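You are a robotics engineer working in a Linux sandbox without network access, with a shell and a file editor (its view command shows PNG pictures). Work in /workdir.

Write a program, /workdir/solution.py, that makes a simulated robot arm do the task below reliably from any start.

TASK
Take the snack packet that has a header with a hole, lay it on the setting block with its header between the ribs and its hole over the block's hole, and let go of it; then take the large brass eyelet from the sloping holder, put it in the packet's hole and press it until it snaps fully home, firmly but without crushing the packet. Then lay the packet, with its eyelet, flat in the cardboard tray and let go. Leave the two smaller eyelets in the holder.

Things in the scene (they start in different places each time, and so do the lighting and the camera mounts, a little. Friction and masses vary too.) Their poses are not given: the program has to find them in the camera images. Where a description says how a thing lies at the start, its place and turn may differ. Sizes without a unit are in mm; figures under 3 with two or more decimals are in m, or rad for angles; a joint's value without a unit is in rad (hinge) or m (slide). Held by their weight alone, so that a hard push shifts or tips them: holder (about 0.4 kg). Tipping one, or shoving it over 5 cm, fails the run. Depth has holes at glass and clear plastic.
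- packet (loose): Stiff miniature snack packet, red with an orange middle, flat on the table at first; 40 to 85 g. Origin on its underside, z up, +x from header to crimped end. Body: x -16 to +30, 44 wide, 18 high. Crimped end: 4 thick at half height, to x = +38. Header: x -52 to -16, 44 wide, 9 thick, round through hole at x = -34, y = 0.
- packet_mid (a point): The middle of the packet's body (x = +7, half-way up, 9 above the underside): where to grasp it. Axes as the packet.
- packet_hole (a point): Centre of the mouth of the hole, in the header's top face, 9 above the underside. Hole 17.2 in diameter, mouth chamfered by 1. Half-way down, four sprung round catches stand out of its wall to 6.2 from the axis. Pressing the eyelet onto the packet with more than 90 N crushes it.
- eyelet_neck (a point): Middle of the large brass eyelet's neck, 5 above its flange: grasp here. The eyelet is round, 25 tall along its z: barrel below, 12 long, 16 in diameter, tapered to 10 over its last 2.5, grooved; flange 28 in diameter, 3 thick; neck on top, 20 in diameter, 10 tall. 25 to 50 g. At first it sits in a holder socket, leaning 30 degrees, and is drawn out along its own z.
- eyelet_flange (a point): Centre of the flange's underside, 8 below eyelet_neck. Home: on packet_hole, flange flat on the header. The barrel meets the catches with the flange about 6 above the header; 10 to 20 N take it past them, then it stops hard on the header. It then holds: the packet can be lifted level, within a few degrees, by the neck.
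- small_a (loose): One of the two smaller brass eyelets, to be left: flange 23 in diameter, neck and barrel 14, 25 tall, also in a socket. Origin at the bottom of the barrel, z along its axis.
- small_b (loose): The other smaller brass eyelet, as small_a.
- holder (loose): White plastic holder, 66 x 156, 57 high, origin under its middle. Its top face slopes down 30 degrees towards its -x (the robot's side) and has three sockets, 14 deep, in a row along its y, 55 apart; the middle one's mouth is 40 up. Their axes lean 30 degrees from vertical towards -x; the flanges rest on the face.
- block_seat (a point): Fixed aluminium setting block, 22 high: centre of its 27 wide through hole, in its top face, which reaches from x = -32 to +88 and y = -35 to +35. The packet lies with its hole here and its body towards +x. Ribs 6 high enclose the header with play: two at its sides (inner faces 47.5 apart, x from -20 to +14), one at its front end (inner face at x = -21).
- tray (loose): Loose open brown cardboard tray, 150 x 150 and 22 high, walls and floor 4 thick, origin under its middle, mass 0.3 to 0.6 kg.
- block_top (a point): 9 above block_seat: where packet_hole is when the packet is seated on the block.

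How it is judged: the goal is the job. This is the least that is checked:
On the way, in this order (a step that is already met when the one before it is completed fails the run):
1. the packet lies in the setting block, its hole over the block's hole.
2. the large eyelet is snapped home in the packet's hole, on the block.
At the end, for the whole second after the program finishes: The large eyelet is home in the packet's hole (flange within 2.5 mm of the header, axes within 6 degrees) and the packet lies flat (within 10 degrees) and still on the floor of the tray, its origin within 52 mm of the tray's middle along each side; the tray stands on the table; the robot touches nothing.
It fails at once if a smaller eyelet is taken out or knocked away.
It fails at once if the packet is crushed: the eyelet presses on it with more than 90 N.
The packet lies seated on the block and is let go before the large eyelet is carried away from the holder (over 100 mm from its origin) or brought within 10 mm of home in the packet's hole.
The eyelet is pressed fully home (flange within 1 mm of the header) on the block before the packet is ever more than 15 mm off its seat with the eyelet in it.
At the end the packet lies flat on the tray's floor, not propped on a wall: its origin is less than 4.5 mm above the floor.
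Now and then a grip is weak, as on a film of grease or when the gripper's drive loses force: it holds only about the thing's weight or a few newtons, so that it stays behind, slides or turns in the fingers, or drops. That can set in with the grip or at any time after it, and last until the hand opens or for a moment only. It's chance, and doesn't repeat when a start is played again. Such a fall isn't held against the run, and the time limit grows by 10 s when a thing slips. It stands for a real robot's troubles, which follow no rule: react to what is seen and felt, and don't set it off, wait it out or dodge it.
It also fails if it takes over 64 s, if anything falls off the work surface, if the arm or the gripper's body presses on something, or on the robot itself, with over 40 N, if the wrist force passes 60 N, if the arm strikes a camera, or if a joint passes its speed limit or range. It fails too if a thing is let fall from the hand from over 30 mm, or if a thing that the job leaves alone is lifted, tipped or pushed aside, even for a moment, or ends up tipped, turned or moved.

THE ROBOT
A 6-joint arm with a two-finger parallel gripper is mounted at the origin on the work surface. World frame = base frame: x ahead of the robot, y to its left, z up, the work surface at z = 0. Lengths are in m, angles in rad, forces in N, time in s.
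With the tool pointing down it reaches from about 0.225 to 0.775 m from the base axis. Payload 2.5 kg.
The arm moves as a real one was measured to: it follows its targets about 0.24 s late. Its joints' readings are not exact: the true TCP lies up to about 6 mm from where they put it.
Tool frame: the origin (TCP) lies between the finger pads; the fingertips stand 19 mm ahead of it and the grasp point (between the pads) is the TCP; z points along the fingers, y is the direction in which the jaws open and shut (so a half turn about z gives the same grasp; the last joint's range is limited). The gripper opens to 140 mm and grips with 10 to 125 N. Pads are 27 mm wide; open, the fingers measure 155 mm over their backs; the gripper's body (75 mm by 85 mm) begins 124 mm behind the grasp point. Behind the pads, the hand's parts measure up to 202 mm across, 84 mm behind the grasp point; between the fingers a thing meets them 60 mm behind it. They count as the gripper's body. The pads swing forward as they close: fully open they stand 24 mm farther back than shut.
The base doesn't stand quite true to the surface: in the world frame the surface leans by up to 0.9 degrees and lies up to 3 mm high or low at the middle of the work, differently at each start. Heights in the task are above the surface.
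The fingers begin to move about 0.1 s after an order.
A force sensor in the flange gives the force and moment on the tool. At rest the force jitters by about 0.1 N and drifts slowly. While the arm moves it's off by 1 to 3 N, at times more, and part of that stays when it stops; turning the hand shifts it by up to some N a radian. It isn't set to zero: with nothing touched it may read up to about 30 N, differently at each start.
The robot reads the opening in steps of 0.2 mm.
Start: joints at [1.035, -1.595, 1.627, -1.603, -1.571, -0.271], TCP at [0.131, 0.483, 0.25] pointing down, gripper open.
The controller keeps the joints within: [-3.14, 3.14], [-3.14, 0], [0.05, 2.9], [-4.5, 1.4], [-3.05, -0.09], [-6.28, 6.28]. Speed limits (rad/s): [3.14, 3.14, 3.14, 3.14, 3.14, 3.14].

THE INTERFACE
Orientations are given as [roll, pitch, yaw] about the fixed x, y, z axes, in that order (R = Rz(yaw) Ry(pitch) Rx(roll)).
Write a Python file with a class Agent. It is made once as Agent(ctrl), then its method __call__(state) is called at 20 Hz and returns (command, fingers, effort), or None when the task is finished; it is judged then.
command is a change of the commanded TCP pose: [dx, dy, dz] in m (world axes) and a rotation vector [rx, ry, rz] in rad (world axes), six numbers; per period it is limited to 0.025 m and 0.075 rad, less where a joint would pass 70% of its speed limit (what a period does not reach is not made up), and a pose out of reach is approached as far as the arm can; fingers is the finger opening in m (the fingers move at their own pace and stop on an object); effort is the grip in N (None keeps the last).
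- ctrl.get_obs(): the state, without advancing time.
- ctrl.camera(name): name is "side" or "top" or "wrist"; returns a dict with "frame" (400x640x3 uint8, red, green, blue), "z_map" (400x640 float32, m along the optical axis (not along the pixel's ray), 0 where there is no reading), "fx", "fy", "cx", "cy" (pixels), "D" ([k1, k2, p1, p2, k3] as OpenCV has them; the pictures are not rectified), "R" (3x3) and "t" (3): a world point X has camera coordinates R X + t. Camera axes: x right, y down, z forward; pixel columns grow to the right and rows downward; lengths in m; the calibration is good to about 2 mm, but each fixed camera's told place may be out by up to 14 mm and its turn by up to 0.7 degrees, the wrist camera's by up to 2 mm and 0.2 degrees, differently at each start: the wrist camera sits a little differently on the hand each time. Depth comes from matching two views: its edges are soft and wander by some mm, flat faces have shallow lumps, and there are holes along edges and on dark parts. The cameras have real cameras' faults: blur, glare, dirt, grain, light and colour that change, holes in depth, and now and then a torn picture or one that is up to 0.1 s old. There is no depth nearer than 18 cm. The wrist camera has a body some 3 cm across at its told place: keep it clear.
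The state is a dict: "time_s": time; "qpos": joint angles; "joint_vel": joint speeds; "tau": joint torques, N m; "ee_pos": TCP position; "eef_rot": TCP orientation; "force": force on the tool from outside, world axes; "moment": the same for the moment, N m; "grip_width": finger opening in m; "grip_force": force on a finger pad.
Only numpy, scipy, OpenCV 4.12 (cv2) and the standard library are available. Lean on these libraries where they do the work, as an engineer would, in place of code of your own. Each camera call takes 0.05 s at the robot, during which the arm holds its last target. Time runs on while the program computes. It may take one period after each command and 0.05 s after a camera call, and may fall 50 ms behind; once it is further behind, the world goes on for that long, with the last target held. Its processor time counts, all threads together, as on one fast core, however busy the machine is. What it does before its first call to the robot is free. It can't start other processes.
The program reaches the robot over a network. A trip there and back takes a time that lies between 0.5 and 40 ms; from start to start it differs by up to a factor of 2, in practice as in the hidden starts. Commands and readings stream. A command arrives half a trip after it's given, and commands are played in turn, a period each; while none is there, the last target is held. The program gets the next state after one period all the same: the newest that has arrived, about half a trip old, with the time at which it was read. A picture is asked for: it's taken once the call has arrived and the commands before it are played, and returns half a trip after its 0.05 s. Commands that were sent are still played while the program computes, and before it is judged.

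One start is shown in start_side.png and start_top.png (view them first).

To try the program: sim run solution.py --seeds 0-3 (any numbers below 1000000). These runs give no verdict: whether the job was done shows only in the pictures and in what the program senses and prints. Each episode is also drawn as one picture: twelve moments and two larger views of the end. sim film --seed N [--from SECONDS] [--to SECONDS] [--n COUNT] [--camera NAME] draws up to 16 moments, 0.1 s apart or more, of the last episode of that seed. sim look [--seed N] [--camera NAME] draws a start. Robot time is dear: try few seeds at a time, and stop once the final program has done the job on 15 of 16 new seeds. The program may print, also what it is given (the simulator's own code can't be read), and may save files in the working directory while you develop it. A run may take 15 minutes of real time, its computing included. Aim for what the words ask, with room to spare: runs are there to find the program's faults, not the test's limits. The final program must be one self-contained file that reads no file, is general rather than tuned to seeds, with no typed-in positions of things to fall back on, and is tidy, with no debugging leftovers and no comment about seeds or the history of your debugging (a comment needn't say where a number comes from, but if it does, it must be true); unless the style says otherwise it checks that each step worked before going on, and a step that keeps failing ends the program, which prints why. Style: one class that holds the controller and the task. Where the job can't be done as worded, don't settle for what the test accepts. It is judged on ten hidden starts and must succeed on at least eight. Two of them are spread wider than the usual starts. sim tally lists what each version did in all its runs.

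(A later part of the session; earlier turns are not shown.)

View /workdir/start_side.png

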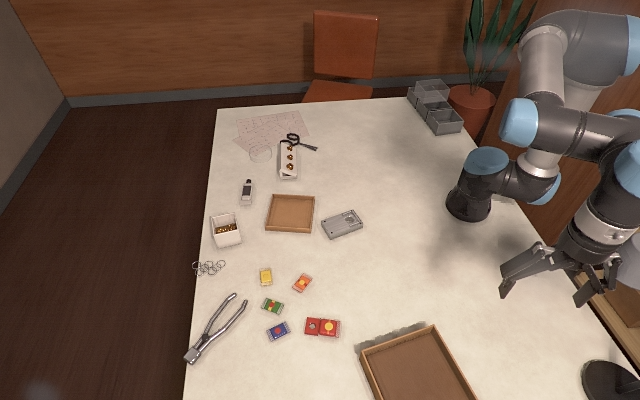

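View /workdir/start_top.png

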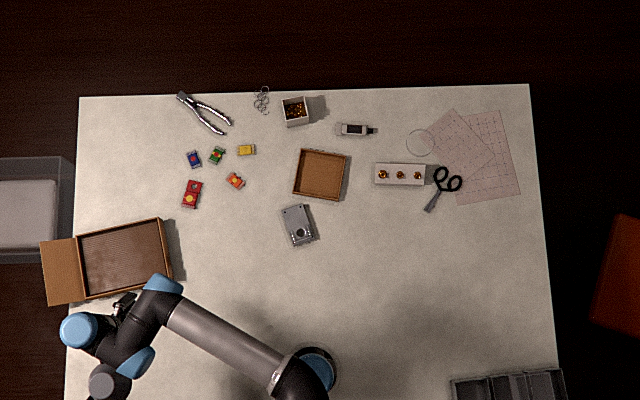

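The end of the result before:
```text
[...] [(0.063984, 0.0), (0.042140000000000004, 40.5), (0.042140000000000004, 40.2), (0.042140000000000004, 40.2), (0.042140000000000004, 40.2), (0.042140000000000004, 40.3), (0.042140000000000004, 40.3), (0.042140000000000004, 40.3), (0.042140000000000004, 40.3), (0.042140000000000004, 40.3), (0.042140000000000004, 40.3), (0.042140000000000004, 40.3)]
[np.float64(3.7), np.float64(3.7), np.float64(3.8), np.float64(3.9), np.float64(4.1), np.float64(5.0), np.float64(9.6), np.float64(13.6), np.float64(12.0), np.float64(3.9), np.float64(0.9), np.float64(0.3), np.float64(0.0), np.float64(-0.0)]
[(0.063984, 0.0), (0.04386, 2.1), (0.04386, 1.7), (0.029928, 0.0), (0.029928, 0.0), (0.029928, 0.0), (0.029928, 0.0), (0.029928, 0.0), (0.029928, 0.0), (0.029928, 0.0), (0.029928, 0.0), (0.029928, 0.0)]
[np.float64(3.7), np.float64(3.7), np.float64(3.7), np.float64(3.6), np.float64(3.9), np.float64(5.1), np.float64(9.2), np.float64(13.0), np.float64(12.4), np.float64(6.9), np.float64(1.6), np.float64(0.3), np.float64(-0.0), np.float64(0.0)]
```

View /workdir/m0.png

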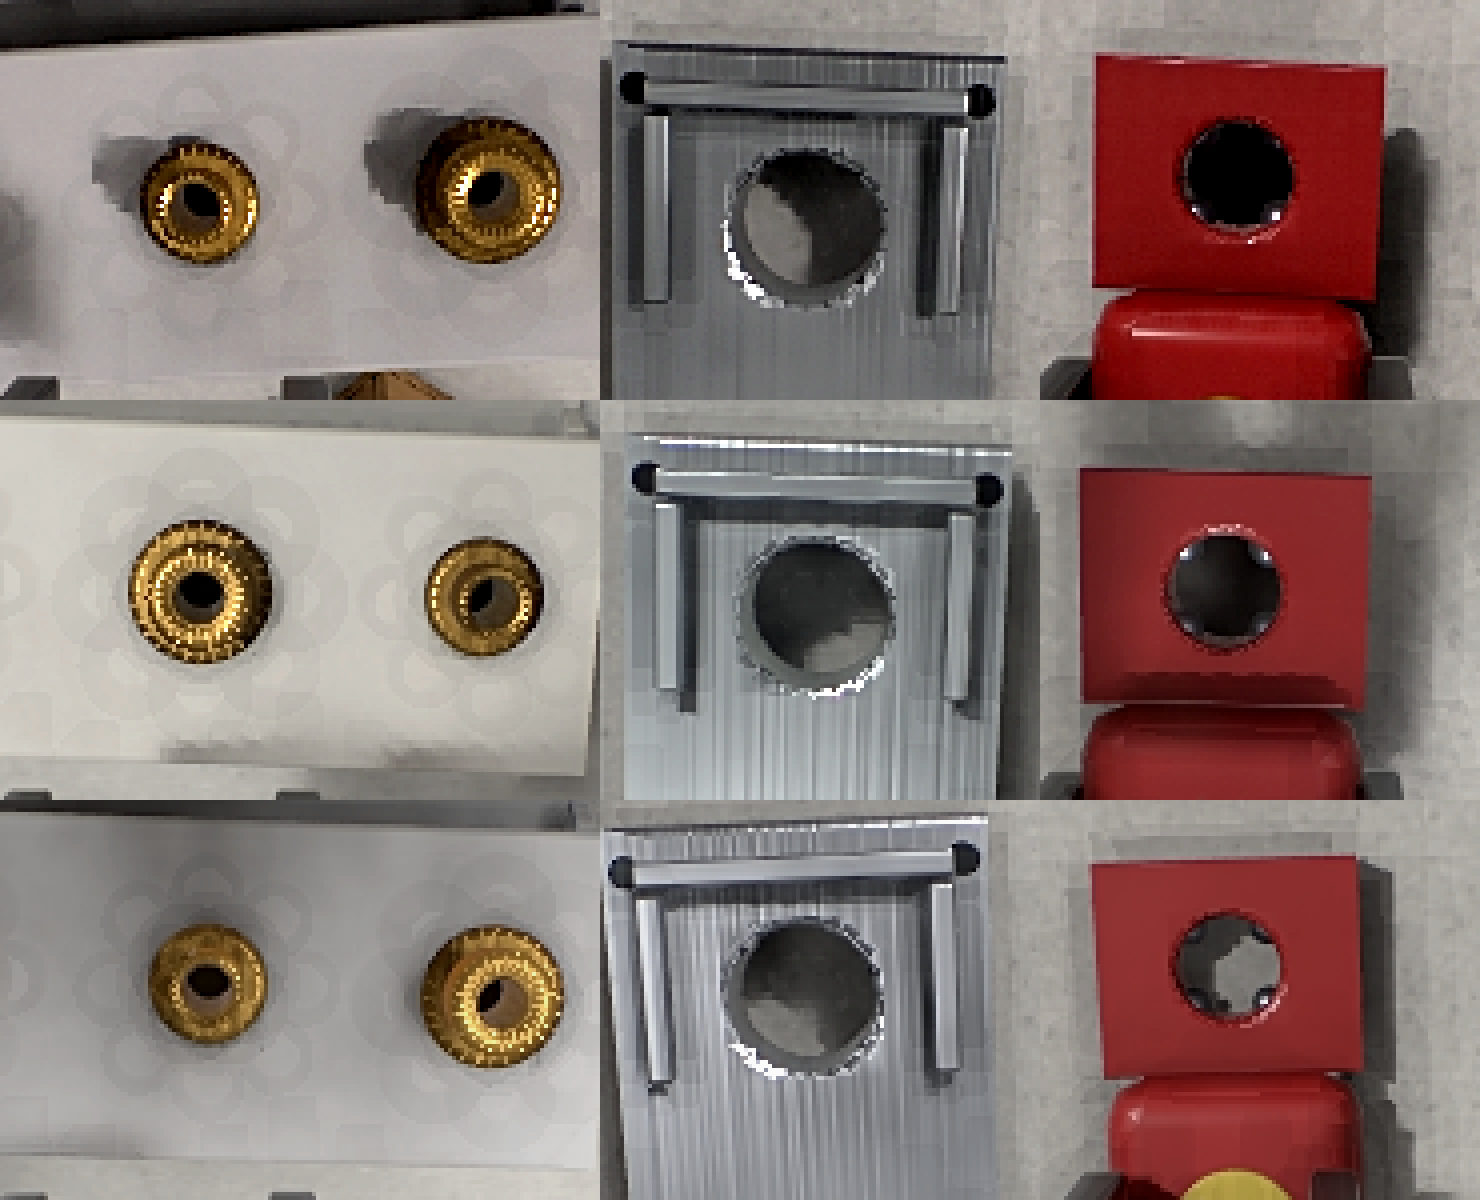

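```bash
cd /workdir; cat > solution.py <<'E'
"""Seat a snack packet on the setting block, press the large eyelet into it and lay it in the tray.

Everything is found with the wrist camera: roughly from high above, then exactly from close by.
Lengths are in mm and poses are 4 x 4 matrices; metres appear only at the robot's interface.
The steps are generators that yield one command a period and raise RuntimeError when a check fails.
"""
from types import SimpleNamespace

import cv2
import numpy as np
from scipy.ndimage import gaussian_filter1d
from scipy.optimize import least_squares
from scipy.spatial.transform import Rotation

# Arm
PERIOD = 0.05
SPEED = 400.0                 # mm/s
TURN_RATE = 1.25              # rad/s
WRIST_RATE = 1.7              # rad/s of the last joint
WRIST_RANGE = 6.0             # rad
LEAD = 0.11                   # s by which commands run ahead, against the arm's lag
STIFFNESS = 20.0              # N/mm between the commanded and the actual TCP

# Hand
FINGERTIP = 19.0
PACKET_OPENING, EYELET_OPENING, FULL_OPENING = 58.0, 44.0, 140.0
PACKET_GRIP, EYELET_GRIP = 45.0, 60.0     # N
TIP_CLEARANCE = 3.0           # between the fingertips and the face below a gripped part
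TOUCH_FORCE, PRESS_FORCE = 4.0, 32.0      # N

# Things
PACKET_WIDTH, HEADER, BODY, HOLE_X = 44.0, 9.0, 18.0, -34.0
NECK_WIDTH, FLANGE_RADIUS, SMALL_FLANGE_RADIUS = 20.0, 14.0, 11.5
FLANGE, EYELET_TOP, BARREL = 3.0, 13.0, 12.0      # from the flange's underside
BLOCK_HEIGHT, TRAY_FLOOR = 22.0, 4.0
SOCKET_HEIGHT, SOCKET_PITCH, SOCKET_LEAN = 40.0, 55.0, np.radians(30)

# Search: TCP positions from which the camera covers the arm's reach, and the map it fills.
SURVEY_POINTS = [(540, 0, 390), (620, 60, 330), (420, -200, 390), (420, 200, 390)]
MAP_CENTRE, MAP_HALF_SIZE, MAP_CELL = (530, 0), (330, 600), 5.0
GOOD_MATCH = {"packet": 0.3, "block": 0.13, "holder": 0.11, "tray": 0.2}
TRIES = 4


class Agent:
    def __init__(self, ctrl):
        cv2.setNumThreads(1)
        self.ctrl = ctrl
        self.templates = {name: self.make_templates(name) for name in GOOD_MATCH}
        self.rays = None
        self.state = None
        self.target = None            # commanded TCP pose
        self.opening, self.effort = FULL_OPENING, PACKET_GRIP
        self.held = None              # width of the thing in the hand
        self.picked_at = None         # TCP pose at which it was gripped
        self.camera_skew = 0.0        # error of the camera's told place along the jaws
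        self.table = np.eye(4)        # the surface as last seen
        self.poses = {}               # where things were last seen
        self.script = self.run()

    def __call__(self, state):
        self.state = state
        if self.target is None:
            self.target = self.tool()
        return next(self.script, None)

    # ------------------------------------------------------------------ task

    def run(self):
        try:
            yield from self.survey(list(GOOD_MATCH))
            for step in (self.seat_packet, self.set_eyelet, self.pack):
                yield from self.attempt(step)
        except RuntimeError as error:
            self.say(f"giving up: {error}")
        else:
            self.say("done: the packet lies in the tray with its eyelet home")

    def attempt(self, step):
        for _ in range(TRIES):
            try:
                return (yield from step())
            except RuntimeError as error:
                self.say(f"{step.__name__}: {error}")
            yield from self.empty_hand()
        raise RuntimeError(f"{step.__name__} failed {TRIES} times")

    def say(self, text):
        print(f"{self.state['time_s']:5.1f} s  {text}")

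    def survey(self, names):
        """Look down from high up until all the named things have been found."""
        for point in SURVEY_POINTS:
            self.opening = FULL_OPENING
            yield from self.move(self.hand_over(self.pose(*point)))
            view = self.look()
            for name in list(names):
                found = self.match(view, name, MAP_CENTRE, MAP_HALF_SIZE)
                if found is not None:
                    self.poses[name] = found
                    names.remove(name)
            if not names:
                return
        raise RuntimeError("cannot find the " + " or the ".join(names))

    def seat_packet(self):
        packet = yield from self.locate_packet()
        if self.is_seated(packet):
            return
        yield from self.pick_packet(packet, grip_x=4.0)

        # Held back from the seat, the header and the block's front show in the same picture.
        in_hand = np.linalg.inv(self.picked_at) @ packet
        yield from self.move(self.seat() @ self.pose(x=55, z=22) @ np.linalg.inv(in_hand))
        in_hand = self.packet_in_hand(in_hand)
        self.camera_skew += (in_hand @ self.pose(x=4.0))[1, 3]
        in_hand = self.packet_in_hand(in_hand)
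        self.poses["block"] = self.measure(self.fit_block, self.poses["block"])

        goal = self.seat() @ np.linalg.inv(in_hand)
        yield from self.move(self.raised(goal, 16), settle=False)
        yield from self.lay_down(goal)
        self.poses["packet"] = self.seat()
        packet = yield from self.locate_packet()
        if not self.is_seated(packet):
            raise RuntimeError("the packet does not lie between the ribs")

    def set_eyelet(self):
        eyelet = yield from self.locate_eyelet()
        in_hand = yield from self.pick_eyelet(eyelet)
        yield from self.insert_eyelet(in_hand)
        packet = yield from self.locate_packet()
        if not self.is_home(packet):
            raise RuntimeError("the eyelet is not home")

    def pack(self):
        packet = yield from self.locate_packet()
        if not self.is_in_tray(packet):
            yield from self.pick_packet(packet, grip_x=0.0)
            in_hand = np.linalg.inv(self.picked_at) @ packet

            # Any turn fits in the tray. The barrel stands out below, so the header lies a little high.
            tray = self.poses["tray"]
            middle = self.on_table(tray[:2, 3], self.yaw(packet))
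            lying = self.pose(x=7, z=TRAY_FLOOR + 1.5, pitch=0.045)
            yield from self.move(middle @ self.pose(z=42) @ lying @ np.linalg.inv(in_hand))
            in_hand = self.packet_in_hand(in_hand)
            self.poses["packet"] = self.on_table(tray[:2, 3], self.yaw(packet)) @ lying
            yield from self.lay_down(self.poses["packet"] @ np.linalg.inv(in_hand))
            packet = yield from self.locate_packet()
        if not self.is_in_tray(packet):
            raise RuntimeError("the packet does not lie flat in the tray")
        if not self.is_home(packet):
            raise RuntimeError("the eyelet is no longer home")

    # ------------------------------------------------------------------ packet

    def seat(self):
        """The packet's pose when it lies on the block."""
        return self.poses["block"] @ self.pose(x=-HOLE_X, z=BLOCK_HEIGHT)

    def is_seated(self, packet):
        hole = np.linalg.inv(self.seat()) @ packet @ self.pose(x=HOLE_X)
        self.say(f"DBG seat {hole[:3, 3].round(2)} yaw {self.yaw(hole):.3f} tilt {self.tilt(hole):.3f}")
        return (np.hypot(hole[0, 3] - HOLE_X, hole[1, 3]) < 3.2 and abs(hole[2, 3]) < 2.5
                and abs(self.yaw(hole)) < 0.15 and self.tilt(hole) < 0.06)

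    def is_in_tray(self, packet):
        x, y = (np.linalg.inv(self.poses["tray"]) @ packet)[:2, 3]
        lying = np.linalg.inv(self.table) @ packet
        self.say(f"DBG tray {x:.1f} {y:.1f} z {lying[2, 3]:.1f} tilt {self.tilt(lying):.3f}")
        return max(abs(x), abs(y)) < 40 and lying[2, 3] < TRAY_FLOOR + 3.5 and self.tilt(lying) < 0.12

    def locate_packet(self):
        """Hover over the packet and measure its pose; search for it if it is not where it was."""
        for _ in range(3):
            guess = self.poses["packet"]
            level = self.pose(*guess[:3, 3], yaw=self.yaw(guess))
            self.opening = PACKET_OPENING
            yield from self.travel(self.hand_over(level @ self.pose(x=7, z=BODY + 14 + FINGERTIP)))
            try:
                self.poses["packet"] = self.measure(self.fit_packet, guess)
                return self.poses["packet"]
            except RuntimeError:
                found = self.match(self.look(), "packet", guess[:2, 3], (120, 120))
            if found is None:
                yield from self.rise(100)
                yield from self.survey(["packet"])
            else:
                self.poses["packet"] = found
        raise RuntimeError("cannot measure the packet")

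    def pick_packet(self, packet, grip_x):
        reach = self.fingertip(PACKET_WIDTH)
        grasp = self.hand_over(packet @ self.pose(x=grip_x, z=TIP_CLEARANCE + reach))
        yield from self.approach(grasp, BODY + 6)
        yield from self.grip(PACKET_WIDTH, PACKET_GRIP)
        height = (np.linalg.inv(self.table) @ packet)[2, 3]
        yield from self.move(self.raised(grasp, max(44 - height, 22)), settle=False)

    def packet_in_hand(self, guess):
        """The held packet's pose in the tool frame."""
        tool = self.tool()
        in_hand = np.linalg.inv(tool) @ self.measure(self.fit_packet, tool @ guess)
        d = np.linalg.inv(guess) @ in_hand
        self.say(f"DBG in hand {d[:3, 3].round(2)} {Rotation.from_matrix(d[:3, :3]).as_rotvec().round(3)}")
        if self.tilt(self.hand_over(in_hand)) > 0.2:
            raise RuntimeError("the packet has turned in the fingers")
        return in_hand

    def lay_down(self, goal):
        """Lower the packet until it touches, with the TCP at about `goal`, and let go."""
        yield from self.move(self.raised(goal, 4), speed=120, guard=True)
        touched = yield from self.push(10, TOUCH_FORCE)
        self.say(f"DBG touch {touched} {(np.linalg.inv(goal) @ self.tool())[:3, 3].round(2)}")
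        if not touched:
            raise RuntimeError("felt nothing under the packet")
        yield from self.release(PACKET_OPENING)

    # ------------------------------------------------------------------ eyelet

    def locate_eyelet(self):
        """Hover over the large eyelet in the holder; its pose has the origin under the flange."""
        face = self.poses["holder"] @ self.pose(z=SOCKET_HEIGHT, pitch=-SOCKET_LEAN)
        self.opening = EYELET_OPENING
        yield from self.travel(self.hand_over(face @ self.pose(x=25, z=70)))
        eyelet = self.measure(self.fit_holder, face)
        yield from self.move(self.hand_over(eyelet @ self.pose(z=EYELET_TOP + 14 + FINGERTIP)))
        e2 = self.measure(self.fit_large_flange, eyelet)
        self.say(f"DBG eyelet {(np.linalg.inv(face) @ eyelet)[:3, 3].round(2)} {(np.linalg.inv(e2) @ eyelet)[:3, 3].round(2)}")
        return e2

    def pick_eyelet(self, eyelet):
        grasp = self.hand_over(eyelet @ self.pose(z=FLANGE + TIP_CLEARANCE - 0.5 + FINGERTIP))
        yield from self.approach(grasp, EYELET_TOP + 3)
        yield from self.grip(NECK_WIDTH, EYELET_GRIP)
        self.look()
        yield from self.move(self.raised(grasp, 36), speed=100, settle=False)
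        return np.linalg.inv(grasp) @ eyelet

    def insert_eyelet(self, in_hand):
        def pressed_home(packet):
            return packet @ self.pose(x=HOLE_X, z=HEADER) @ np.linalg.inv(in_hand)

        # Held back from the hole, the hand leaves the header in view.
        yield from self.move(pressed_home(self.poses["packet"] @ self.pose(x=20, z=BARREL + 26)))
        packet = self.measure(self.fit_packet, self.poses["packet"])
        if not self.is_seated(packet):
            raise RuntimeError("the packet has left its seat")
        packet[:3, :3] = self.poses["block"][:3, :3] @ self.pose(
            yaw=self.yaw(packet) - self.yaw(self.poses["block"]))[:3, :3]
        home = pressed_home(packet)
        yield from self.move(self.raised(home, BARREL + 12), settle=False)
        yield from self.move(self.raised(home, BARREL - 1), speed=80, guard=True)
        pressed = yield from self.push(BARREL + 7, PRESS_FORCE)
        short = -(np.linalg.inv(home) @ self.tool())[2, 3]
        self.say(f"DBG press {pressed} {(np.linalg.inv(home) @ self.tool())[:3, 3].round(2)}")
        if not pressed or short > 4:
            raise RuntimeError(f"the press ended {short:.1f} mm short of home")
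        yield from self.release(EYELET_OPENING)

    def is_home(self, packet):
        """Whether the eyelet's neck stands as high above the header as it does when home."""
        heights = []
        for _ in range(3):
            x, y, z = self.nearby(self.look(), packet @ self.pose(x=HOLE_X, z=HEADER), 20).T
            neck = z[(abs(np.hypot(x, y) - 7) < 1.5) & (z < 30)]
            heights.append(np.percentile(neck, 70) if len(neck) > 20 else 0.0)
        self.say(f"DBG neck {np.round(heights, 1)}")
        return abs(np.median(heights) - EYELET_TOP) < 3

    # ------------------------------------------------------------------ hand

    @staticmethod
    def fingertip(opening):
        """How far the fingertips stand ahead of the TCP; they swing back as the jaws open."""
        return FINGERTIP - 24 * (opening / FULL_OPENING) ** 2.4

    def width(self):
        return self.state["grip_width"] * 1000

    def approach(self, grasp, height):
        """Line up `height` short of the grasp, then go in along the fingers."""
        yield from self.move(self.raised(grasp, height), settle=False)
        yield from self.move(grasp, speed=100, guard=True)

    def grip(self, width, effort):
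        self.opening, self.effort = 0.0, effort
        yield from self.wait(0.2)
        for _ in range(20):
            before = self.width()
            yield self.command()
            if abs(self.width() - before) < 0.3:
                break
        self.picked_at = self.tool()
        self.say(f"DBG grip {self.width():.1f} {self.state['grip_force']:.1f}")
        if not -4.5 < self.width() - width < 2:
            raise RuntimeError(f"the fingers closed to {self.width():.1f} mm, not {width:.0f}")
        if self.state["grip_force"] < effort / 3:
            raise RuntimeError("the grip is weak")
        self.held = width

    def check_grip(self):
        if self.held and self.width() < self.held - 8:
            self.held = None
            raise RuntimeError("it slipped out of the fingers")

    def release(self, opening):
        self.held = None
        self.opening = opening
        for _ in range(20):
            yield self.command()
            if self.width() > opening - 3:
                break
        yield from self.move(self.raised(self.target, 20), settle=False)

    def empty_hand(self):
        """After a failed step, put back whatever is still held and get clear."""
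        if self.held:
            opening = self.held + 14
            try:
                yield from self.travel(self.raised(self.picked_at, 30))
                yield from self.move(self.picked_at, speed=25, guard=True)
            except RuntimeError as error:
                self.say(f"putting back: {error}")
            yield from self.release(opening)
        elif self.opening == 0 and self.width() > 5:
            yield from self.release(self.width() + 14)
        else:
            yield from self.move(self.raised(self.target, 20), settle=False)

    # ------------------------------------------------------------------ arm

    def tool(self):
        tool = np.eye(4)
        tool[:3, :3] = Rotation.from_euler("xyz", self.state["eef_rot"]).as_matrix()
        tool[:3, 3] = np.multiply(self.state["ee_pos"], 1000)
        return tool

    def force(self):
        return np.array(self.state["force"])

    def command(self, goal=None):
        """One period's command towards `goal`, within the interface's limits."""
        shift, turn = np.zeros(3), np.zeros(3)
        if goal is not None:
            shift, turn = self.difference(self.target, goal)
            share = 1 / max(1, np.linalg.norm(shift) / 24.5, np.linalg.norm(turn) / 0.074)
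            shift, turn = shift * share, turn * share
            self.target = self.displaced(self.target, shift, turn)
        return np.r_[shift / 1000, turn], self.opening / 1000, self.effort

    def wait(self, seconds):
        for _ in range(round(seconds / PERIOD)):
            yield self.command()

    def move(self, goal, speed=SPEED, settle=True, guard=False):
        """Move in a straight line. With `guard`, stop and raise on meeting something."""
        start = self.target
        shift, turn = self.difference(start, goal)
        swing = np.arctan2(goal[1, 3], goal[0, 3]) - np.arctan2(start[1, 3], start[0, 3])
        if abs(turn[2]) > 0.5 and abs(self.state["qpos"][5] + swing - turn[2]) > WRIST_RANGE:
            turn *= 1 - 2 * np.pi / np.linalg.norm(turn)
        seconds = max(np.linalg.norm(shift) / speed, np.linalg.norm(turn) / TURN_RATE,
                      abs(swing - turn[2]) / WRIST_RATE, PERIOD)
        ramp = np.hanning(8 if seconds < 0.3 else 11)[1:-1]
        rate = np.convolve(np.ones(int(np.ceil(seconds / PERIOD))), ramp)
        rate = np.r_[rate / rate.sum(), 0]
        free = self.force() if guard else None
        for share in np.cumsum(rate) + LEAD / PERIOD * rate:
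            yield self.command(self.displaced(start, shift * share, turn * share))
            yield from self.watch(free)
        if settle:
            yield from self.settle(goal, free)

    def watch(self, free):
        """Raise if the held thing is gone, or if the force has left the value `free`."""
        self.check_grip()
        if free is not None and np.linalg.norm(self.force() - free) > 9:
            yield self.command(self.raised(self.tool(), 1))
            raise RuntimeError("met something on the way")

    def settle(self, goal, free):
        """Wait until the arm is at `goal`, making up whatever the controller left out."""
        for _ in range(50):
            shift, turn = self.difference(self.tool(), goal)
            if np.linalg.norm(shift) < 0.4 and np.linalg.norm(turn) < 0.002:
                return
            if np.abs(self.state["joint_vel"]).max() < 0.004 and np.linalg.norm(shift) > 1:
                self.say("DBG resync")
                self.target = self.tool()
                yield from self.wait(0.1)
                yield self.command(goal)
                yield from self.wait(0.2)
            yield self.command(goal)
            yield from self.watch(free)
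        raise RuntimeError("the arm does not reach its goal")

    def rise(self, height):
        """Go straight up until the TCP is at least `height` above the surface."""
        lack = height - (np.linalg.inv(self.table) @ self.target)[2, 3]
        if lack > 2:
            yield from self.move(self.pose(z=lack) @ self.target, settle=False)

    def travel(self, goal):
        """Move to `goal`, above the things on the table if it is far."""
        shift, turn = self.difference(self.target, goal)
        if np.linalg.norm(shift) < 3 and np.linalg.norm(turn) < 0.05:
            return
        if np.linalg.norm(shift[:2]) > 60:
            yield from self.rise(95)
        yield from self.move(goal)

    def push(self, distance, force):
        """Advance along the fingers until they meet `force`; False if `distance` runs out first.

        The target is kept on a leash ahead of the actual TCP, which bounds the force however late
        the arm follows. The hand gives way to side forces.
        """
        axis, start, free = self.target[:3, 2], self.tool()[:3, 3], self.force()
        leash = max(force / STIFFNESS, 1.5)
        for _ in range(140):
            load = self.force() - free
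            resistance = -load @ axis
            if resistance > force:
                yield self.command(self.raised(self.tool(), 0.2))
                return True
            if (self.tool()[:3, 3] - start) @ axis > distance:
                return False
            if resistance > 0.6 * force:
                leash += 0.04
            ahead = (self.target - self.tool())[:3, 3] @ axis
            side = load + resistance * axis
            give = 0.004 * side * max(0, 1 - 3 / max(np.linalg.norm(side), 1e-6))
            yield self.command(self.pose(*(axis * min(leash - ahead, 0.6) + give)) @ self.target)
            self.check_grip()
        return False

    # ------------------------------------------------------------------ pictures

    def look(self):
        """Take a wrist picture as world points and colour cues, and note the surface in it."""
        shot = self.ctrl.camera("wrist")
        matrix = np.array([[shot["fx"], 0, shot["cx"]], [0, shot["fy"], shot["cy"]], [0, 0, 1]])
        lens = np.array(shot["D"], float)
        if self.rays is None:
            size = shot["z_map"].shape
            pixels = np.dstack(np.indices(size)[::-1]).astype(np.float32).reshape(-1, 1, 2)
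            rays = cv2.undistortPoints(pixels, matrix, lens).reshape(*size, 2)
            self.rays = np.dstack([rays, np.ones(size, np.float32)])
        rotation = np.array(shot["R"]).T
        eye = -rotation @ shot["t"] * 1000 - self.camera_skew * self.tool()[:3, 1]
        depth = np.where(shot["z_map"] > 0, shot["z_map"] * 1000, np.float32("nan"))
        points = cv2.transform(self.rays * depth[..., None], np.c_[rotation, eye])

        # The bare table sets the white balance and the plane that heights are measured from.
        some, colours = points[::8, ::8].reshape(-1, 3), shot["frame"][::8, ::8].reshape(-1, 3)
        low = abs(some[:, 2]) < 18
        if low.sum() < 200:
            raise RuntimeError("the table is not in view")
        white = np.median(colours[low], axis=0) + 1
        bare = low & (np.ptp(colours / white, axis=1) < 0.15)
        self.table = self.fit_plane(some[bare], (8, 4, 2))
        red, green, blue = cv2.split(cv2.transform(shot["frame"].astype(np.float32), np.diag(1 / white)))
        light = red + green + blue + 0.1
        return SimpleNamespace(
            matrix=matrix, lens=lens, rotation=rotation, eye=eye, points=points, table=self.table,
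            height=cv2.transform(points, np.linalg.inv(self.table)[2:3]),
            red=(red - green - abs(green - blue)) / light,
            yellow=(np.minimum(red, 1.5 * green) - blue) / light,
            brown=np.minimum(red - green, green - blue) / light)

    def measure(self, fit, guess):
        """Fit a pose in new pictures until two agree, which a torn or stale one will not."""
        poses = []
        for _ in range(4):
            pose = fit(self.look(), guess)
            if pose is None:
                continue
            for other in poses:
                shift, turn = self.difference(pose, other)
                if np.linalg.norm(shift) < 1.2 and np.linalg.norm(turn) < 0.04:
                    return self.displaced(pose, shift / 2, turn / 2)
            poses.append(pose)
        raise RuntimeError(f"{fit.__name__} gives no steady result")

    @staticmethod
    def project(view, points):
        """Pixel positions of world points."""
        local = (points.reshape(-1, 3) - view.eye) @ view.rotation
        pixels, _ = cv2.projectPoints(local, np.zeros(3), np.zeros(3), view.matrix, view.lens)
        return pixels.reshape(*points.shape[:-1], 2).astype(np.float32)

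    def nearby(self, view, pose, radius):
        """The seen points within about `radius` of a pose, in its frame."""
        u, v = self.project(view, pose[:3, 3])
        half = radius * view.matrix[0, 0] / np.linalg.norm(pose[:3, 3] - view.eye) * 1.2
        top, bottom, left, right = np.clip([v - half, v + half, u - half, u + half], 0, 1e4).astype(int)
        points = view.points[top:bottom, left:right].reshape(-1, 3)
        return self.apply(np.linalg.inv(pose), points[np.isfinite(points[:, 0])])

    # ------------------------------------------------------------------ rough search

    @staticmethod
    def make_templates(name):
        """What a thing looks like on the map, at each turn, as kernels for a masked squared error."""
        radius = {"packet": 14, "block": 22, "holder": 20, "tray": 24}[name]
        half = int(radius * MAP_CELL)
        x, y = np.mgrid[-half:half + 1, -half:half + 1]

        def box(x0, x1, width):
            return (x > x0) & (x < x1) & (abs(y) < width / 2)

        if name == "packet":
            outline = box(-52, 35, PACKET_WIDTH)
            shape = outline & (np.hypot(x - HOLE_X, y) > 10) & (np.hypot(x - 7, y) > 11) & (abs(x - 7) > 2)
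        elif name == "block":
            outline = box(-32, 88, 70)
            shape = BLOCK_HEIGHT * (outline & (np.hypot(x, y) > 13.5))
        elif name == "holder":
            outline = box(-33, 33, 156)
            shape = outline * (SOCKET_HEIGHT + x * np.tan(SOCKET_LEAN))
        else:
            outline = shape = box(-75, 75, 150)
        shape = cv2.GaussianBlur(shape.astype(np.float32), (0, 0), 2.5)
        region = cv2.dilate(outline.astype(np.float32), np.ones((21, 21)))
        templates = []
        for degrees in range(0, 90 if name == "tray" else 360, 12):
            warp = cv2.getRotationMatrix2D((half, half), degrees, 1) / MAP_CELL
            value, weight = (cv2.warpAffine(a, warp, (2 * radius + 1,) * 2) for a in (shape, region))
            kernel = np.dstack([weight, -2 * weight * value, 0.6 * weight * value ** 2])
            templates.append((np.radians(degrees), kernel / (weight * value ** 2).sum()))
        return templates

    def match(self, view, name, centre, half_size):
        """Rough pose of a thing in a part of the table, from a map seen from above; or None."""
        if name == "packet":
            cue = np.clip((view.red - 0.08) / 0.14, 0, 1)
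        elif name == "tray":
            cue = np.clip(view.brown / 0.05, 0, 1) * (view.height < 30)
        else:
            cue = np.clip(view.height, 0, 30 if name == "block" else 65)
        seen = (view.height > -20) & (view.height < 100)
        size = (np.multiply(half_size, 2) / MAP_CELL).astype(int)
        corner = np.subtract(centre, half_size)
        cells = np.round((view.points[seen][:, :2] - corner) / MAP_CELL).astype(int)
        inside = ((cells >= 0) & (cells < size)).all(axis=1)
        index = np.ravel_multi_index(cells[inside].T, size)
        count = np.bincount(index, minlength=size.prod()).reshape(size)
        mean = np.bincount(index, cue[seen][inside], size.prod()).reshape(size) / np.maximum(count, 1)
        layers = np.dstack([mean ** 2, mean, count > 0]).astype(np.float32)

        # A part of the thing that is out of sight costs 0.4 of what a missing part does.
        best = (np.inf,)
        for yaw, kernel in self.templates[name]:
            cost, _, (column, row), _ = cv2.minMaxLoc(cv2.matchTemplate(layers, kernel, cv2.TM_CCORR))
            best = min(best, (cost + 0.4, row + len(kernel) // 2, column + len(kernel) // 2, yaw))
        cost, row, column, yaw = best
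        self.say(f"DBG match {name} {cost:.3f} {corner + MAP_CELL * np.array([row, column])} {yaw:.2f}")
        if cost > GOOD_MATCH[name]:
            return None
        pose = self.on_table(corner + MAP_CELL * np.array([row, column]), yaw)
        if name == "packet":
            x, y, z = self.nearby(view, pose @ self.pose(z=BODY), 40).T
            top = z[np.hypot(x - 7, y) < 12]
            return pose @ self.pose(z=np.median(top)) if len(top) > 10 else None
        return pose

    # ------------------------------------------------------------------ exact fits

    def fit_plane(self, points, tolerances):
        """A frame on the plane through most of the points, over the origin of theirs."""
        design = np.c_[points[:, :2], np.ones(len(points))]
        plane = np.array([0, 0, np.median(points[:, 2])])
        for tolerance in tolerances:
            close = abs(design @ plane - points[:, 2]) < tolerance
            plane = np.linalg.lstsq(design[close], points[close, 2], rcond=None)[0]
        return self.pose(z=plane[2], roll=np.arctan(plane[1]), pitch=-np.arctan(plane[0]))

    @staticmethod
    def line(start, end, normal):
        """Points along a straight edge as rows of x, y and the outward normal."""
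        count = int(np.linalg.norm(np.subtract(end, start)) / 1.5)
        return np.c_[np.linspace(start, end, count), np.tile(normal, (count, 1))]

    @staticmethod
    def circle(radius, outward=1):
        angles = np.linspace(0, 2 * np.pi, 48, endpoint=False)
        normals = np.c_[np.cos(angles), np.sin(angles)]
        return np.c_[radius * normals, outward * normals]

    def fit_outline(self, view, cue, pose, edges, heights, reach):
        """Slide and turn a pose in its plane until its edges lie where `cue` falls most steeply.

        An edge is taken at the lower of `heights` where its wall faces the camera, else the upper.
        Returns the pose, how much larger the outline is, and the share of the edges that fit.
        """
        places, normals = edges[:, :2], edges[:, 2:]
        eye = self.apply(np.linalg.inv(pose), view.eye)
        z = np.where(((eye[:2] - places) * normals).sum(axis=1) > 0, *heights)
        offsets = np.linspace(-reach, reach, 33)
        probes = np.c_[places, z][:, None] + offsets[:, None] * np.c_[normals, 0 * z][:, None]
        pixels = self.project(view, self.apply(pose, probes))
        profiles = cv2.remap(cue, pixels, None, cv2.INTER_LINEAR)
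        fall = -gaussian_filter1d(profiles, 2, axis=1, order=1, mode="nearest")
        clear = fall.max(axis=1) > max(0.3 * np.percentile(fall.max(axis=1), 75), 0.004)
        if clear.sum() < 10:
            return pose, 0.0, 0.0
        found = offsets[fall.argmax(axis=1)][clear]
        arms = places[:, 0] * normals[:, 1] - places[:, 1] * normals[:, 0]
        design = np.c_[normals, arms / 30, np.ones(len(edges))][clear]
        fit = least_squares(lambda p: np.r_[design @ p - found, 0.05 * p], np.zeros(4),
                            loss="soft_l1", f_scale=0.3, xtol=1e-3)
        x, y, turn, growth = fit.x
        return pose @ self.pose(x, y, yaw=turn / 30), growth, (abs(fit.fun[:-4]) < 1).sum() / len(edges)

    def fit_packet(self, view, pose):
        """Height and tilt from the depth of its two top faces, the rest from the header's red outline."""
        edges = np.vstack([self.line((-52, -20), (-52, 20), (-1, 0)),
                           self.line((-50, 22), (-19, 22), (0, 1)),
                           self.line((-50, -22), (-19, -22), (0, -1))])
        for reach in (10, 4, 2.5):
            x, y, z = self.nearby(view, pose @ self.pose(x=-10, z=HEADER), 50).T
            x -= 10
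            header = (abs(x - HOLE_X) < 15) & (abs(y) < 19) & (np.hypot(x - HOLE_X, y) > 15.5) & (abs(z) < 20)
            body = (abs(x - 7) < 14) & (abs(y) < 13) & (abs(z - BODY + HEADER) < 20)
            if header.sum() < 60:
                return None
            z = z - body * (BODY - HEADER)
            pose = pose @ self.fit_plane(np.c_[x, y, z][header | body], (20, 5, 2))
            pose, growth, share = self.fit_outline(view, view.red, pose, edges, (0, HEADER), reach)
        return pose if share > 0.7 and abs(growth) < 1.2 else None

    def fit_block(self, view, pose):
        """From the depth outline of its front end and its hole."""
        edges = np.vstack([self.line((-32, -32), (-32, 32), (-1, 0)),
                           self.line((-29, 35), (20, 35), (0, 1)),
                           self.line((-29, -35), (20, -35), (0, -1)),
                           self.circle(13.5, -1)])
        cue = cv2.morphologyEx(np.clip(np.nan_to_num(view.height) / BLOCK_HEIGHT, 0, 1),
                               cv2.MORPH_CLOSE, np.ones((3, 3)))
        pose = self.on_table(pose[:2, 3], self.yaw(pose))
        for reach in (11, 5, 4):
            pose, growth, share = self.fit_outline(view, cue, pose, edges, (BLOCK_HEIGHT / 2, BLOCK_HEIGHT), reach)
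        return pose if share > 0.5 and abs(growth) < 2 else None

    def fit_face(self, view, pose, length):
        """Lay a pose on the holder's sloping face, with its x axis up the slope."""
        points = self.nearby(view, pose, length)
        points = points[(abs(points) < (24, length, 15)).all(axis=1)]
        if len(points) < 300:
            return None
        pose = pose @ self.fit_plane(points, (10, 3, 1.5))
        return pose @ self.pose(yaw=np.arctan2(pose[2, 1], pose[2, 0]))

    def fit_flange(self, view, pose):
        """Centre a pose on the brass disc near it; returns it and the disc's radius, or 0 for none."""
        grid = np.mgrid[-20:21, -20:21, 2:3].reshape(3, 41, 41).transpose(1, 2, 0).astype(float)
        patch = cv2.remap(view.yellow, self.project(view, self.apply(pose, grid)), None, cv2.INTER_LINEAR)
        brass = patch > max(0.4 * np.percentile(patch, 92), 0.03)
        if brass.sum() < 150:
            return pose, 0.0
        pose = pose @ self.pose(*grid[brass][:, :2].mean(axis=0))
        radius = (FLANGE_RADIUS + SMALL_FLANGE_RADIUS) / 2
        for reach in (4, 2):
            pose, growth, share = self.fit_outline(view, view.yellow, pose, self.circle(radius), (0, FLANGE), reach)
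            radius += growth
        return pose, radius if share > 0.6 else 0.0

    def fit_large_flange(self, view, pose):
        pose, radius = self.fit_flange(view, pose)
        return pose if abs(radius - FLANGE_RADIUS) < 1.1 else None

    def fit_holder(self, view, face):
        """Pose of the large eyelet, if it is in one of the sockets."""
        face = self.fit_face(view, face, 70)
        if face is None:
            return None
        found = [self.fit_large_flange(view, face @ self.pose(y=y)) for y in (-SOCKET_PITCH, 0, SOCKET_PITCH)]
        found = [pose for pose in found if pose is not None]
        return found[0] if len(found) == 1 else None

    # ------------------------------------------------------------------ geometry

    @staticmethod
    def pose(x=0.0, y=0.0, z=0.0, roll=0.0, pitch=0.0, yaw=0.0):
        pose = np.eye(4)
        pose[:3, :3] = Rotation.from_euler("xyz", [roll, pitch, yaw]).as_matrix()
        pose[:3, 3] = x, y, z
        return pose

    @staticmethod
    def apply(pose, points):
        return points @ pose[:3, :3].T + pose[:3, 3]

    @staticmethod
    def difference(start, goal):
        """Shift and rotation vector, in world axes, that lead from one pose to another."""
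        return goal[:3, 3] - start[:3, 3], Rotation.from_matrix(goal[:3, :3] @ start[:3, :3].T).as_rotvec()

    @staticmethod
    def displaced(pose, shift, turn):
        moved = pose.copy()
        moved[:3, :3] = Rotation.from_rotvec(turn).as_matrix() @ pose[:3, :3]
        moved[:3, 3] += shift
        return moved

    @staticmethod
    def yaw(pose):
        return np.arctan2(pose[1, 0], pose[0, 0])

    @staticmethod
    def tilt(pose):
        return np.arccos(np.clip(pose[2, 2], -1, 1))

    def on_table(self, place, yaw):
        x, y, _ = self.apply(np.linalg.inv(self.table), np.r_[place, 0])
        return self.table @ self.pose(x, y, yaw=yaw)

    def hand_over(self, pose):
        """The tool pointing down a pose's z axis, with the camera on its -x side."""
        return pose @ self.pose(pitch=np.pi)

    def raised(self, tool, distance):
        """A tool pose drawn back along the fingers."""
        return tool @ self.pose(z=-distance)
E
cat > off.py <<'E'
import pickle,glob,numpy as np,cv2,time,solution
np.set_printoptions(precision=3,suppress=True,linewidth=200)
class C:
    def camera(s,n): return s.c
def agent():
    return solution.Agent(C())
def load(a,p):
    a.ctrl.c=p[1]; a.state=p[2]; return a.look()
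def show(T): return np.r_[T[:3,3],np.degrees(solution.Rotation.from_matrix(T[:3,:3]).as_euler('xyz'))] if T is not None else None
E
cat > t1.py <<'E'
from off import *
a=agent()
for f in sorted(glob.glob('d/sv*')):
    t=time.process_time();v=load(a,pickle.load(open(f,'rb'))[1][-1]);t1=time.process_time()
    for n in solution.GOOD_MATCH: a.match(v,n,solution.MAP_CENTRE,solution.MAP_HALF_SIZE)
    print(t1-t,time.process_time()-t1)
for f in sorted(glob.glob('d/p3*')):
    pics=pickle.load(open(f,'rb'))[1]; v=load(a,pics[0])
    P={n:a.match(v,n,solution.MAP_CENTRE,solution.MAP_HALF_SIZE) for n in solution.GOOD_MATCH}
    face=P['holder']@a.pose(z=40,pitch=-np.pi/6)
    for i in(1,2,3):
        v=load(a,pics[i]);t=time.process_time();print('h',show(a.fit_holder(v,face)),time.process_time()-t,[round(a.fit_flange(v,a.fit_face(v,face,70)@a.pose(y=y))[1],2) for y in(-55,0,55)])
    for i in(4,5,11):
        v=load(a,pics[i]);t=time.process_time();print('b',show(a.fit_block(v,P['block'])),time.process_time()-t)
    for i in(6,7,8):
        v=load(a,pics[i]);t=time.process_time();print('p',show(a.fit_packet(v,P['packet'])),time.process_time()-t)
E
python3 t1.py
```

```text
  3.3 s  DBG match packet 0.161 [450. 370.] 1.68
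  3.3 s  DBG match block 0.075 [485. -80.] 0.00
  3.3 s  DBG match holder 0.073 [ 460. -355.] 0.00
  3.3 s  DBG match tray 0.281 [670. 140.] 0.84
0.03674894399999995 0.40328652600000003
  3.3 s  DBG match packet 0.156 [495. 175.] 4.61
  3.3 s  DBG match block 0.043 [505.  65.] 0.00
  3.3 s  DBG match holder 0.062 [ 450. -235.] 0.21
  3.3 s  DBG match tray 0.082 [ 620. -150.] 1.05
0.008141524000000011 0.395190452
  3.3 s  DBG match packet 0.154 [520. 265.] 0.00
  3.3 s  DBG match block 0.040 [455. -10.] 0.00
  3.3 s  DBG match holder 0.043 [ 495. -295.] 0.21
  3.3 s  DBG match tray 0.031 [675. -45.] 1.47
0.006545173000000126 0.3769109949999998
  3.4 s  DBG match packet 0.162 [485. 240.] 6.07
  3.4 s  DBG match block 0.033 [470.   0.] 6.07
  3.4 s  DBG match holder 0.048 [ 510. -265.] 0.00
  3.4 s  DBG match tray 0.047 [670.   0.] 0.00
0.007029182999999772 0.3656778110000003
  3.4 s  DBG match packet 0.370 [665. 190.] 5.65
  3.4 s  DBG match block 0.048 [455. -20.] 0.21
  3.4 s  DBG match holder 0.103 [ 345. -325.] 6.07
  3.4 s  DBG match tray 0.062 [685. -45.] 0.21
0.0067580120000001465 0.381293876
  3.3 s  DBG match packet 0.135 [550. 355.] 4.19
  3.3 s  DBG match block 0.073 [435.  35.] 0.42
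  3.3 s  DBG match holder 0.088 [ 500. -330.] 0.00
  3.3 s  DBG match tray 0.045 [580. -70.] 0.42
0.00773328200000023 0.3654925809999998
  3.3 s  DBG match packet 0.138 [540. 165.] 4.82
  3.3 s  DBG match block 0.079 [460. -75.] 6.07
  3.3 s  DBG match holder 0.061 [ 465. -250.] 0.00
  3.3 s  DBG match tray 0.065 [640.   5.] 0.84
0.00655097299999996 0.37407719399999984
  3.4 s  DBG match packet 0.119 [440. 295.] 6.07
  3.4 s  DBG match block 0.040 [440.   0.] 6.07
  3.4 s  DBG match holder 0.068 [ 515. -255.] 0.00
  3.4 s  DBG match tray 0.110 [670.  40.] 1.47
0.007220102999999867 0.37742094500000034
  3.3 s  DBG match packet 0.150 [495. 175.] 4.61
  3.3 s  DBG match block 0.040 [505.  65.] 0.00
  3.3 s  DBG match holder 0.066 [ 450. -235.] 0.21
  3.3 s  DBG match tray 0.086 [ 615. -150.] 1.05
h None 0.02401477899999982 [np.float64(10.94), np.float64(10.75), np.float64(12.67)]
h None 0.022113508000000337 [np.float64(10.96), np.float64(10.81), np.float64(12.63)]
h None 0.025443141000000224 [np.float64(10.68), np.float64(10.61), np.float64(12.0)]
b [503.92   68.031   1.426   0.495  -0.352  -1.767] 0.01315787600000018
b [503.779  67.934   1.592   0.503  -0.324  -1.916] 0.012622814000000204
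b [503.447  67.73    1.543   0.505  -0.363  -2.285] 0.012826145000000011
p [502.855 176.734   3.314   0.248   0.17  -92.634] 0.017773547
p [502.941 176.717   3.55    0.376   0.259 -92.642] 0.017141946999999824
p [502.489 176.622   3.583   0.457   0.374 -93.269] 0.017056406000000024
  3.3 s  DBG match packet 0.141 [550. 355.] 4.19
  3.3 s  DBG match block 0.063 [435.  35.] 0.42
  3.3 s  DBG match holder 0.072 [ 500. -330.] 0.00
  3.3 s  DBG match tray 0.041 [580. -70.] 0.42
h [ 486.988 -326.025   43.974    0.     -28.652   -4.208] 0.021896539000000104 [np.float64(11.01), np.float64(13.49), np.float64(11.01)]
h [ 487.    -326.007   43.973    0.     -28.61    -4.252] 0.02071148799999989 [np.float64(11.06), np.float64(13.46), np.float64(10.98)]
h [ 486.83  -325.891   43.736    0.     -28.721   -4.074] 0.02119038900000003 [np.float64(11.07), np.float64(13.48), np.float64(11.09)]
b [432.526  37.055   4.437  -0.29    0.036  19.065] 0.011700594999999758
b [432.568  36.955   4.307  -0.283   0.     17.672] 0.011684613999999982
b [432.946  36.943   4.297  -0.281  -0.007  18.262] 0.012566655000000537
p [ 551.8    356.041    4.567    0.352   -0.369 -122.372] 0.014271844999999672
p [ 551.919  355.888    4.484    0.373   -0.243 -122.017] 0.014774716000000687
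p [ 551.524  355.972    4.394    0.38    -0.122 -122.254] 0.01699953600000015
  3.3 s  DBG match packet 0.139 [540. 165.] 4.82
  3.3 s  DBG match block 0.069 [460. -75.] 6.07
  3.3 s  DBG match holder 0.054 [ 465. -250.] 0.00
  3.3 s  DBG match tray 0.068 [640.   5.] 0.84
h [ 456.586 -189.804   42.607   -0.     -28.426   -3.503] 0.0205527279999993 [np.float64(11.09), np.float64(11.16), np.float64(13.46)]
h [ 456.517 -189.827   42.604   -0.     -28.319   -3.422] 0.02016269699999995 [np.float64(11.1), np.float64(11.15), np.float64(13.52)]
h [ 456.381 -189.362   42.518    0.     -28.375   -3.206] 0.021128167999999725 [np.float64(11.1), np.float64(11.13), np.float64(13.44)]
b [458.572 -76.55    4.642  -0.188   0.293  -7.665] 0.011984874999999562
b [458.671 -76.19    4.533  -0.208   0.266  -7.382] 0.010962284000000544
b [458.596 -76.623   4.49   -0.192   0.269  -8.232] 0.011415654999999525
p [538.687 168.772   5.58   -0.306  -0.073 -87.382] 0.014292414999999892
p [538.972 169.167   5.692  -0.139  -0.062 -87.419] 0.014190815000000079
p [538.871 169.214   5.623  -0.122  -0.131 -87.51 ] 0.015627426
```

```bash
cd /workdir; cat > t2.py <<'E'
from off import *
a=agent(); a.say=lambda t:0
def cm(x,lo,hi): return cv2.applyColorMap(np.clip((np.nan_to_num(x,nan=lo)-lo)/(hi-lo)*255,0,255).astype('u1'),cv2.COLORMAP_TURBO)
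rows=[]
for f in sorted(glob.glob('d/p3*')):
    pics=pickle.load(open(f,'rb'))[1]; v=load(a,pics[0])
    P={n:a.match(v,n,solution.MAP_CENTRE,solution.MAP_HALF_SIZE) for n in ['holder']}
    face=P['holder']@a.pose(z=40,pitch=-np.pi/6)
    v=load(a,pics[1]); F=a.fit_face(v,face,70); print(show(np.linalg.inv(a.table)@F),show(a.table))
    z=a.apply(np.linalg.inv(F),v.points)[...,2]
    rows.append(np.hstack([cv2.resize(i[100:220,185:415],None,fx=3,fy=3,interpolation=0) for i in(cm(z,-3,3),cm(v.yellow,-.1,.6))]))
r=[]
for f,(y,x) in zip(np.array(sorted(glob.glob('d/sv*')))[[4,5]],((10,420),(110,400))):
    v=load(a,pickle.load(open(f,'rb'))[1][-1]); r.append(cv2.resize(cm(v.red,0,.5)[y:y+120,x:x+138],None,fx=5,fy=5,interpolation=0)[:450])
cv2.imwrite('m0.png',np.vstack(rows+[np.hstack(r)]))
E
python3 t2.py
```

View /workdir/m0.png

```text
[ 449.65  -235.301   41.508   -0.011  -29.785   14.293] [ 0.     0.    -4.208  0.02  -0.039  0.   ]
[ 497.796 -330.347   45.719    0.851  -28.789   -4.618] [ 0.     0.     1.844 -0.733  0.194  0.   ]
[ 463.332 -250.373   44.959    0.679  -28.89    -3.832] [ 0.     0.     5.081 -0.565  0.501  0.   ]
```

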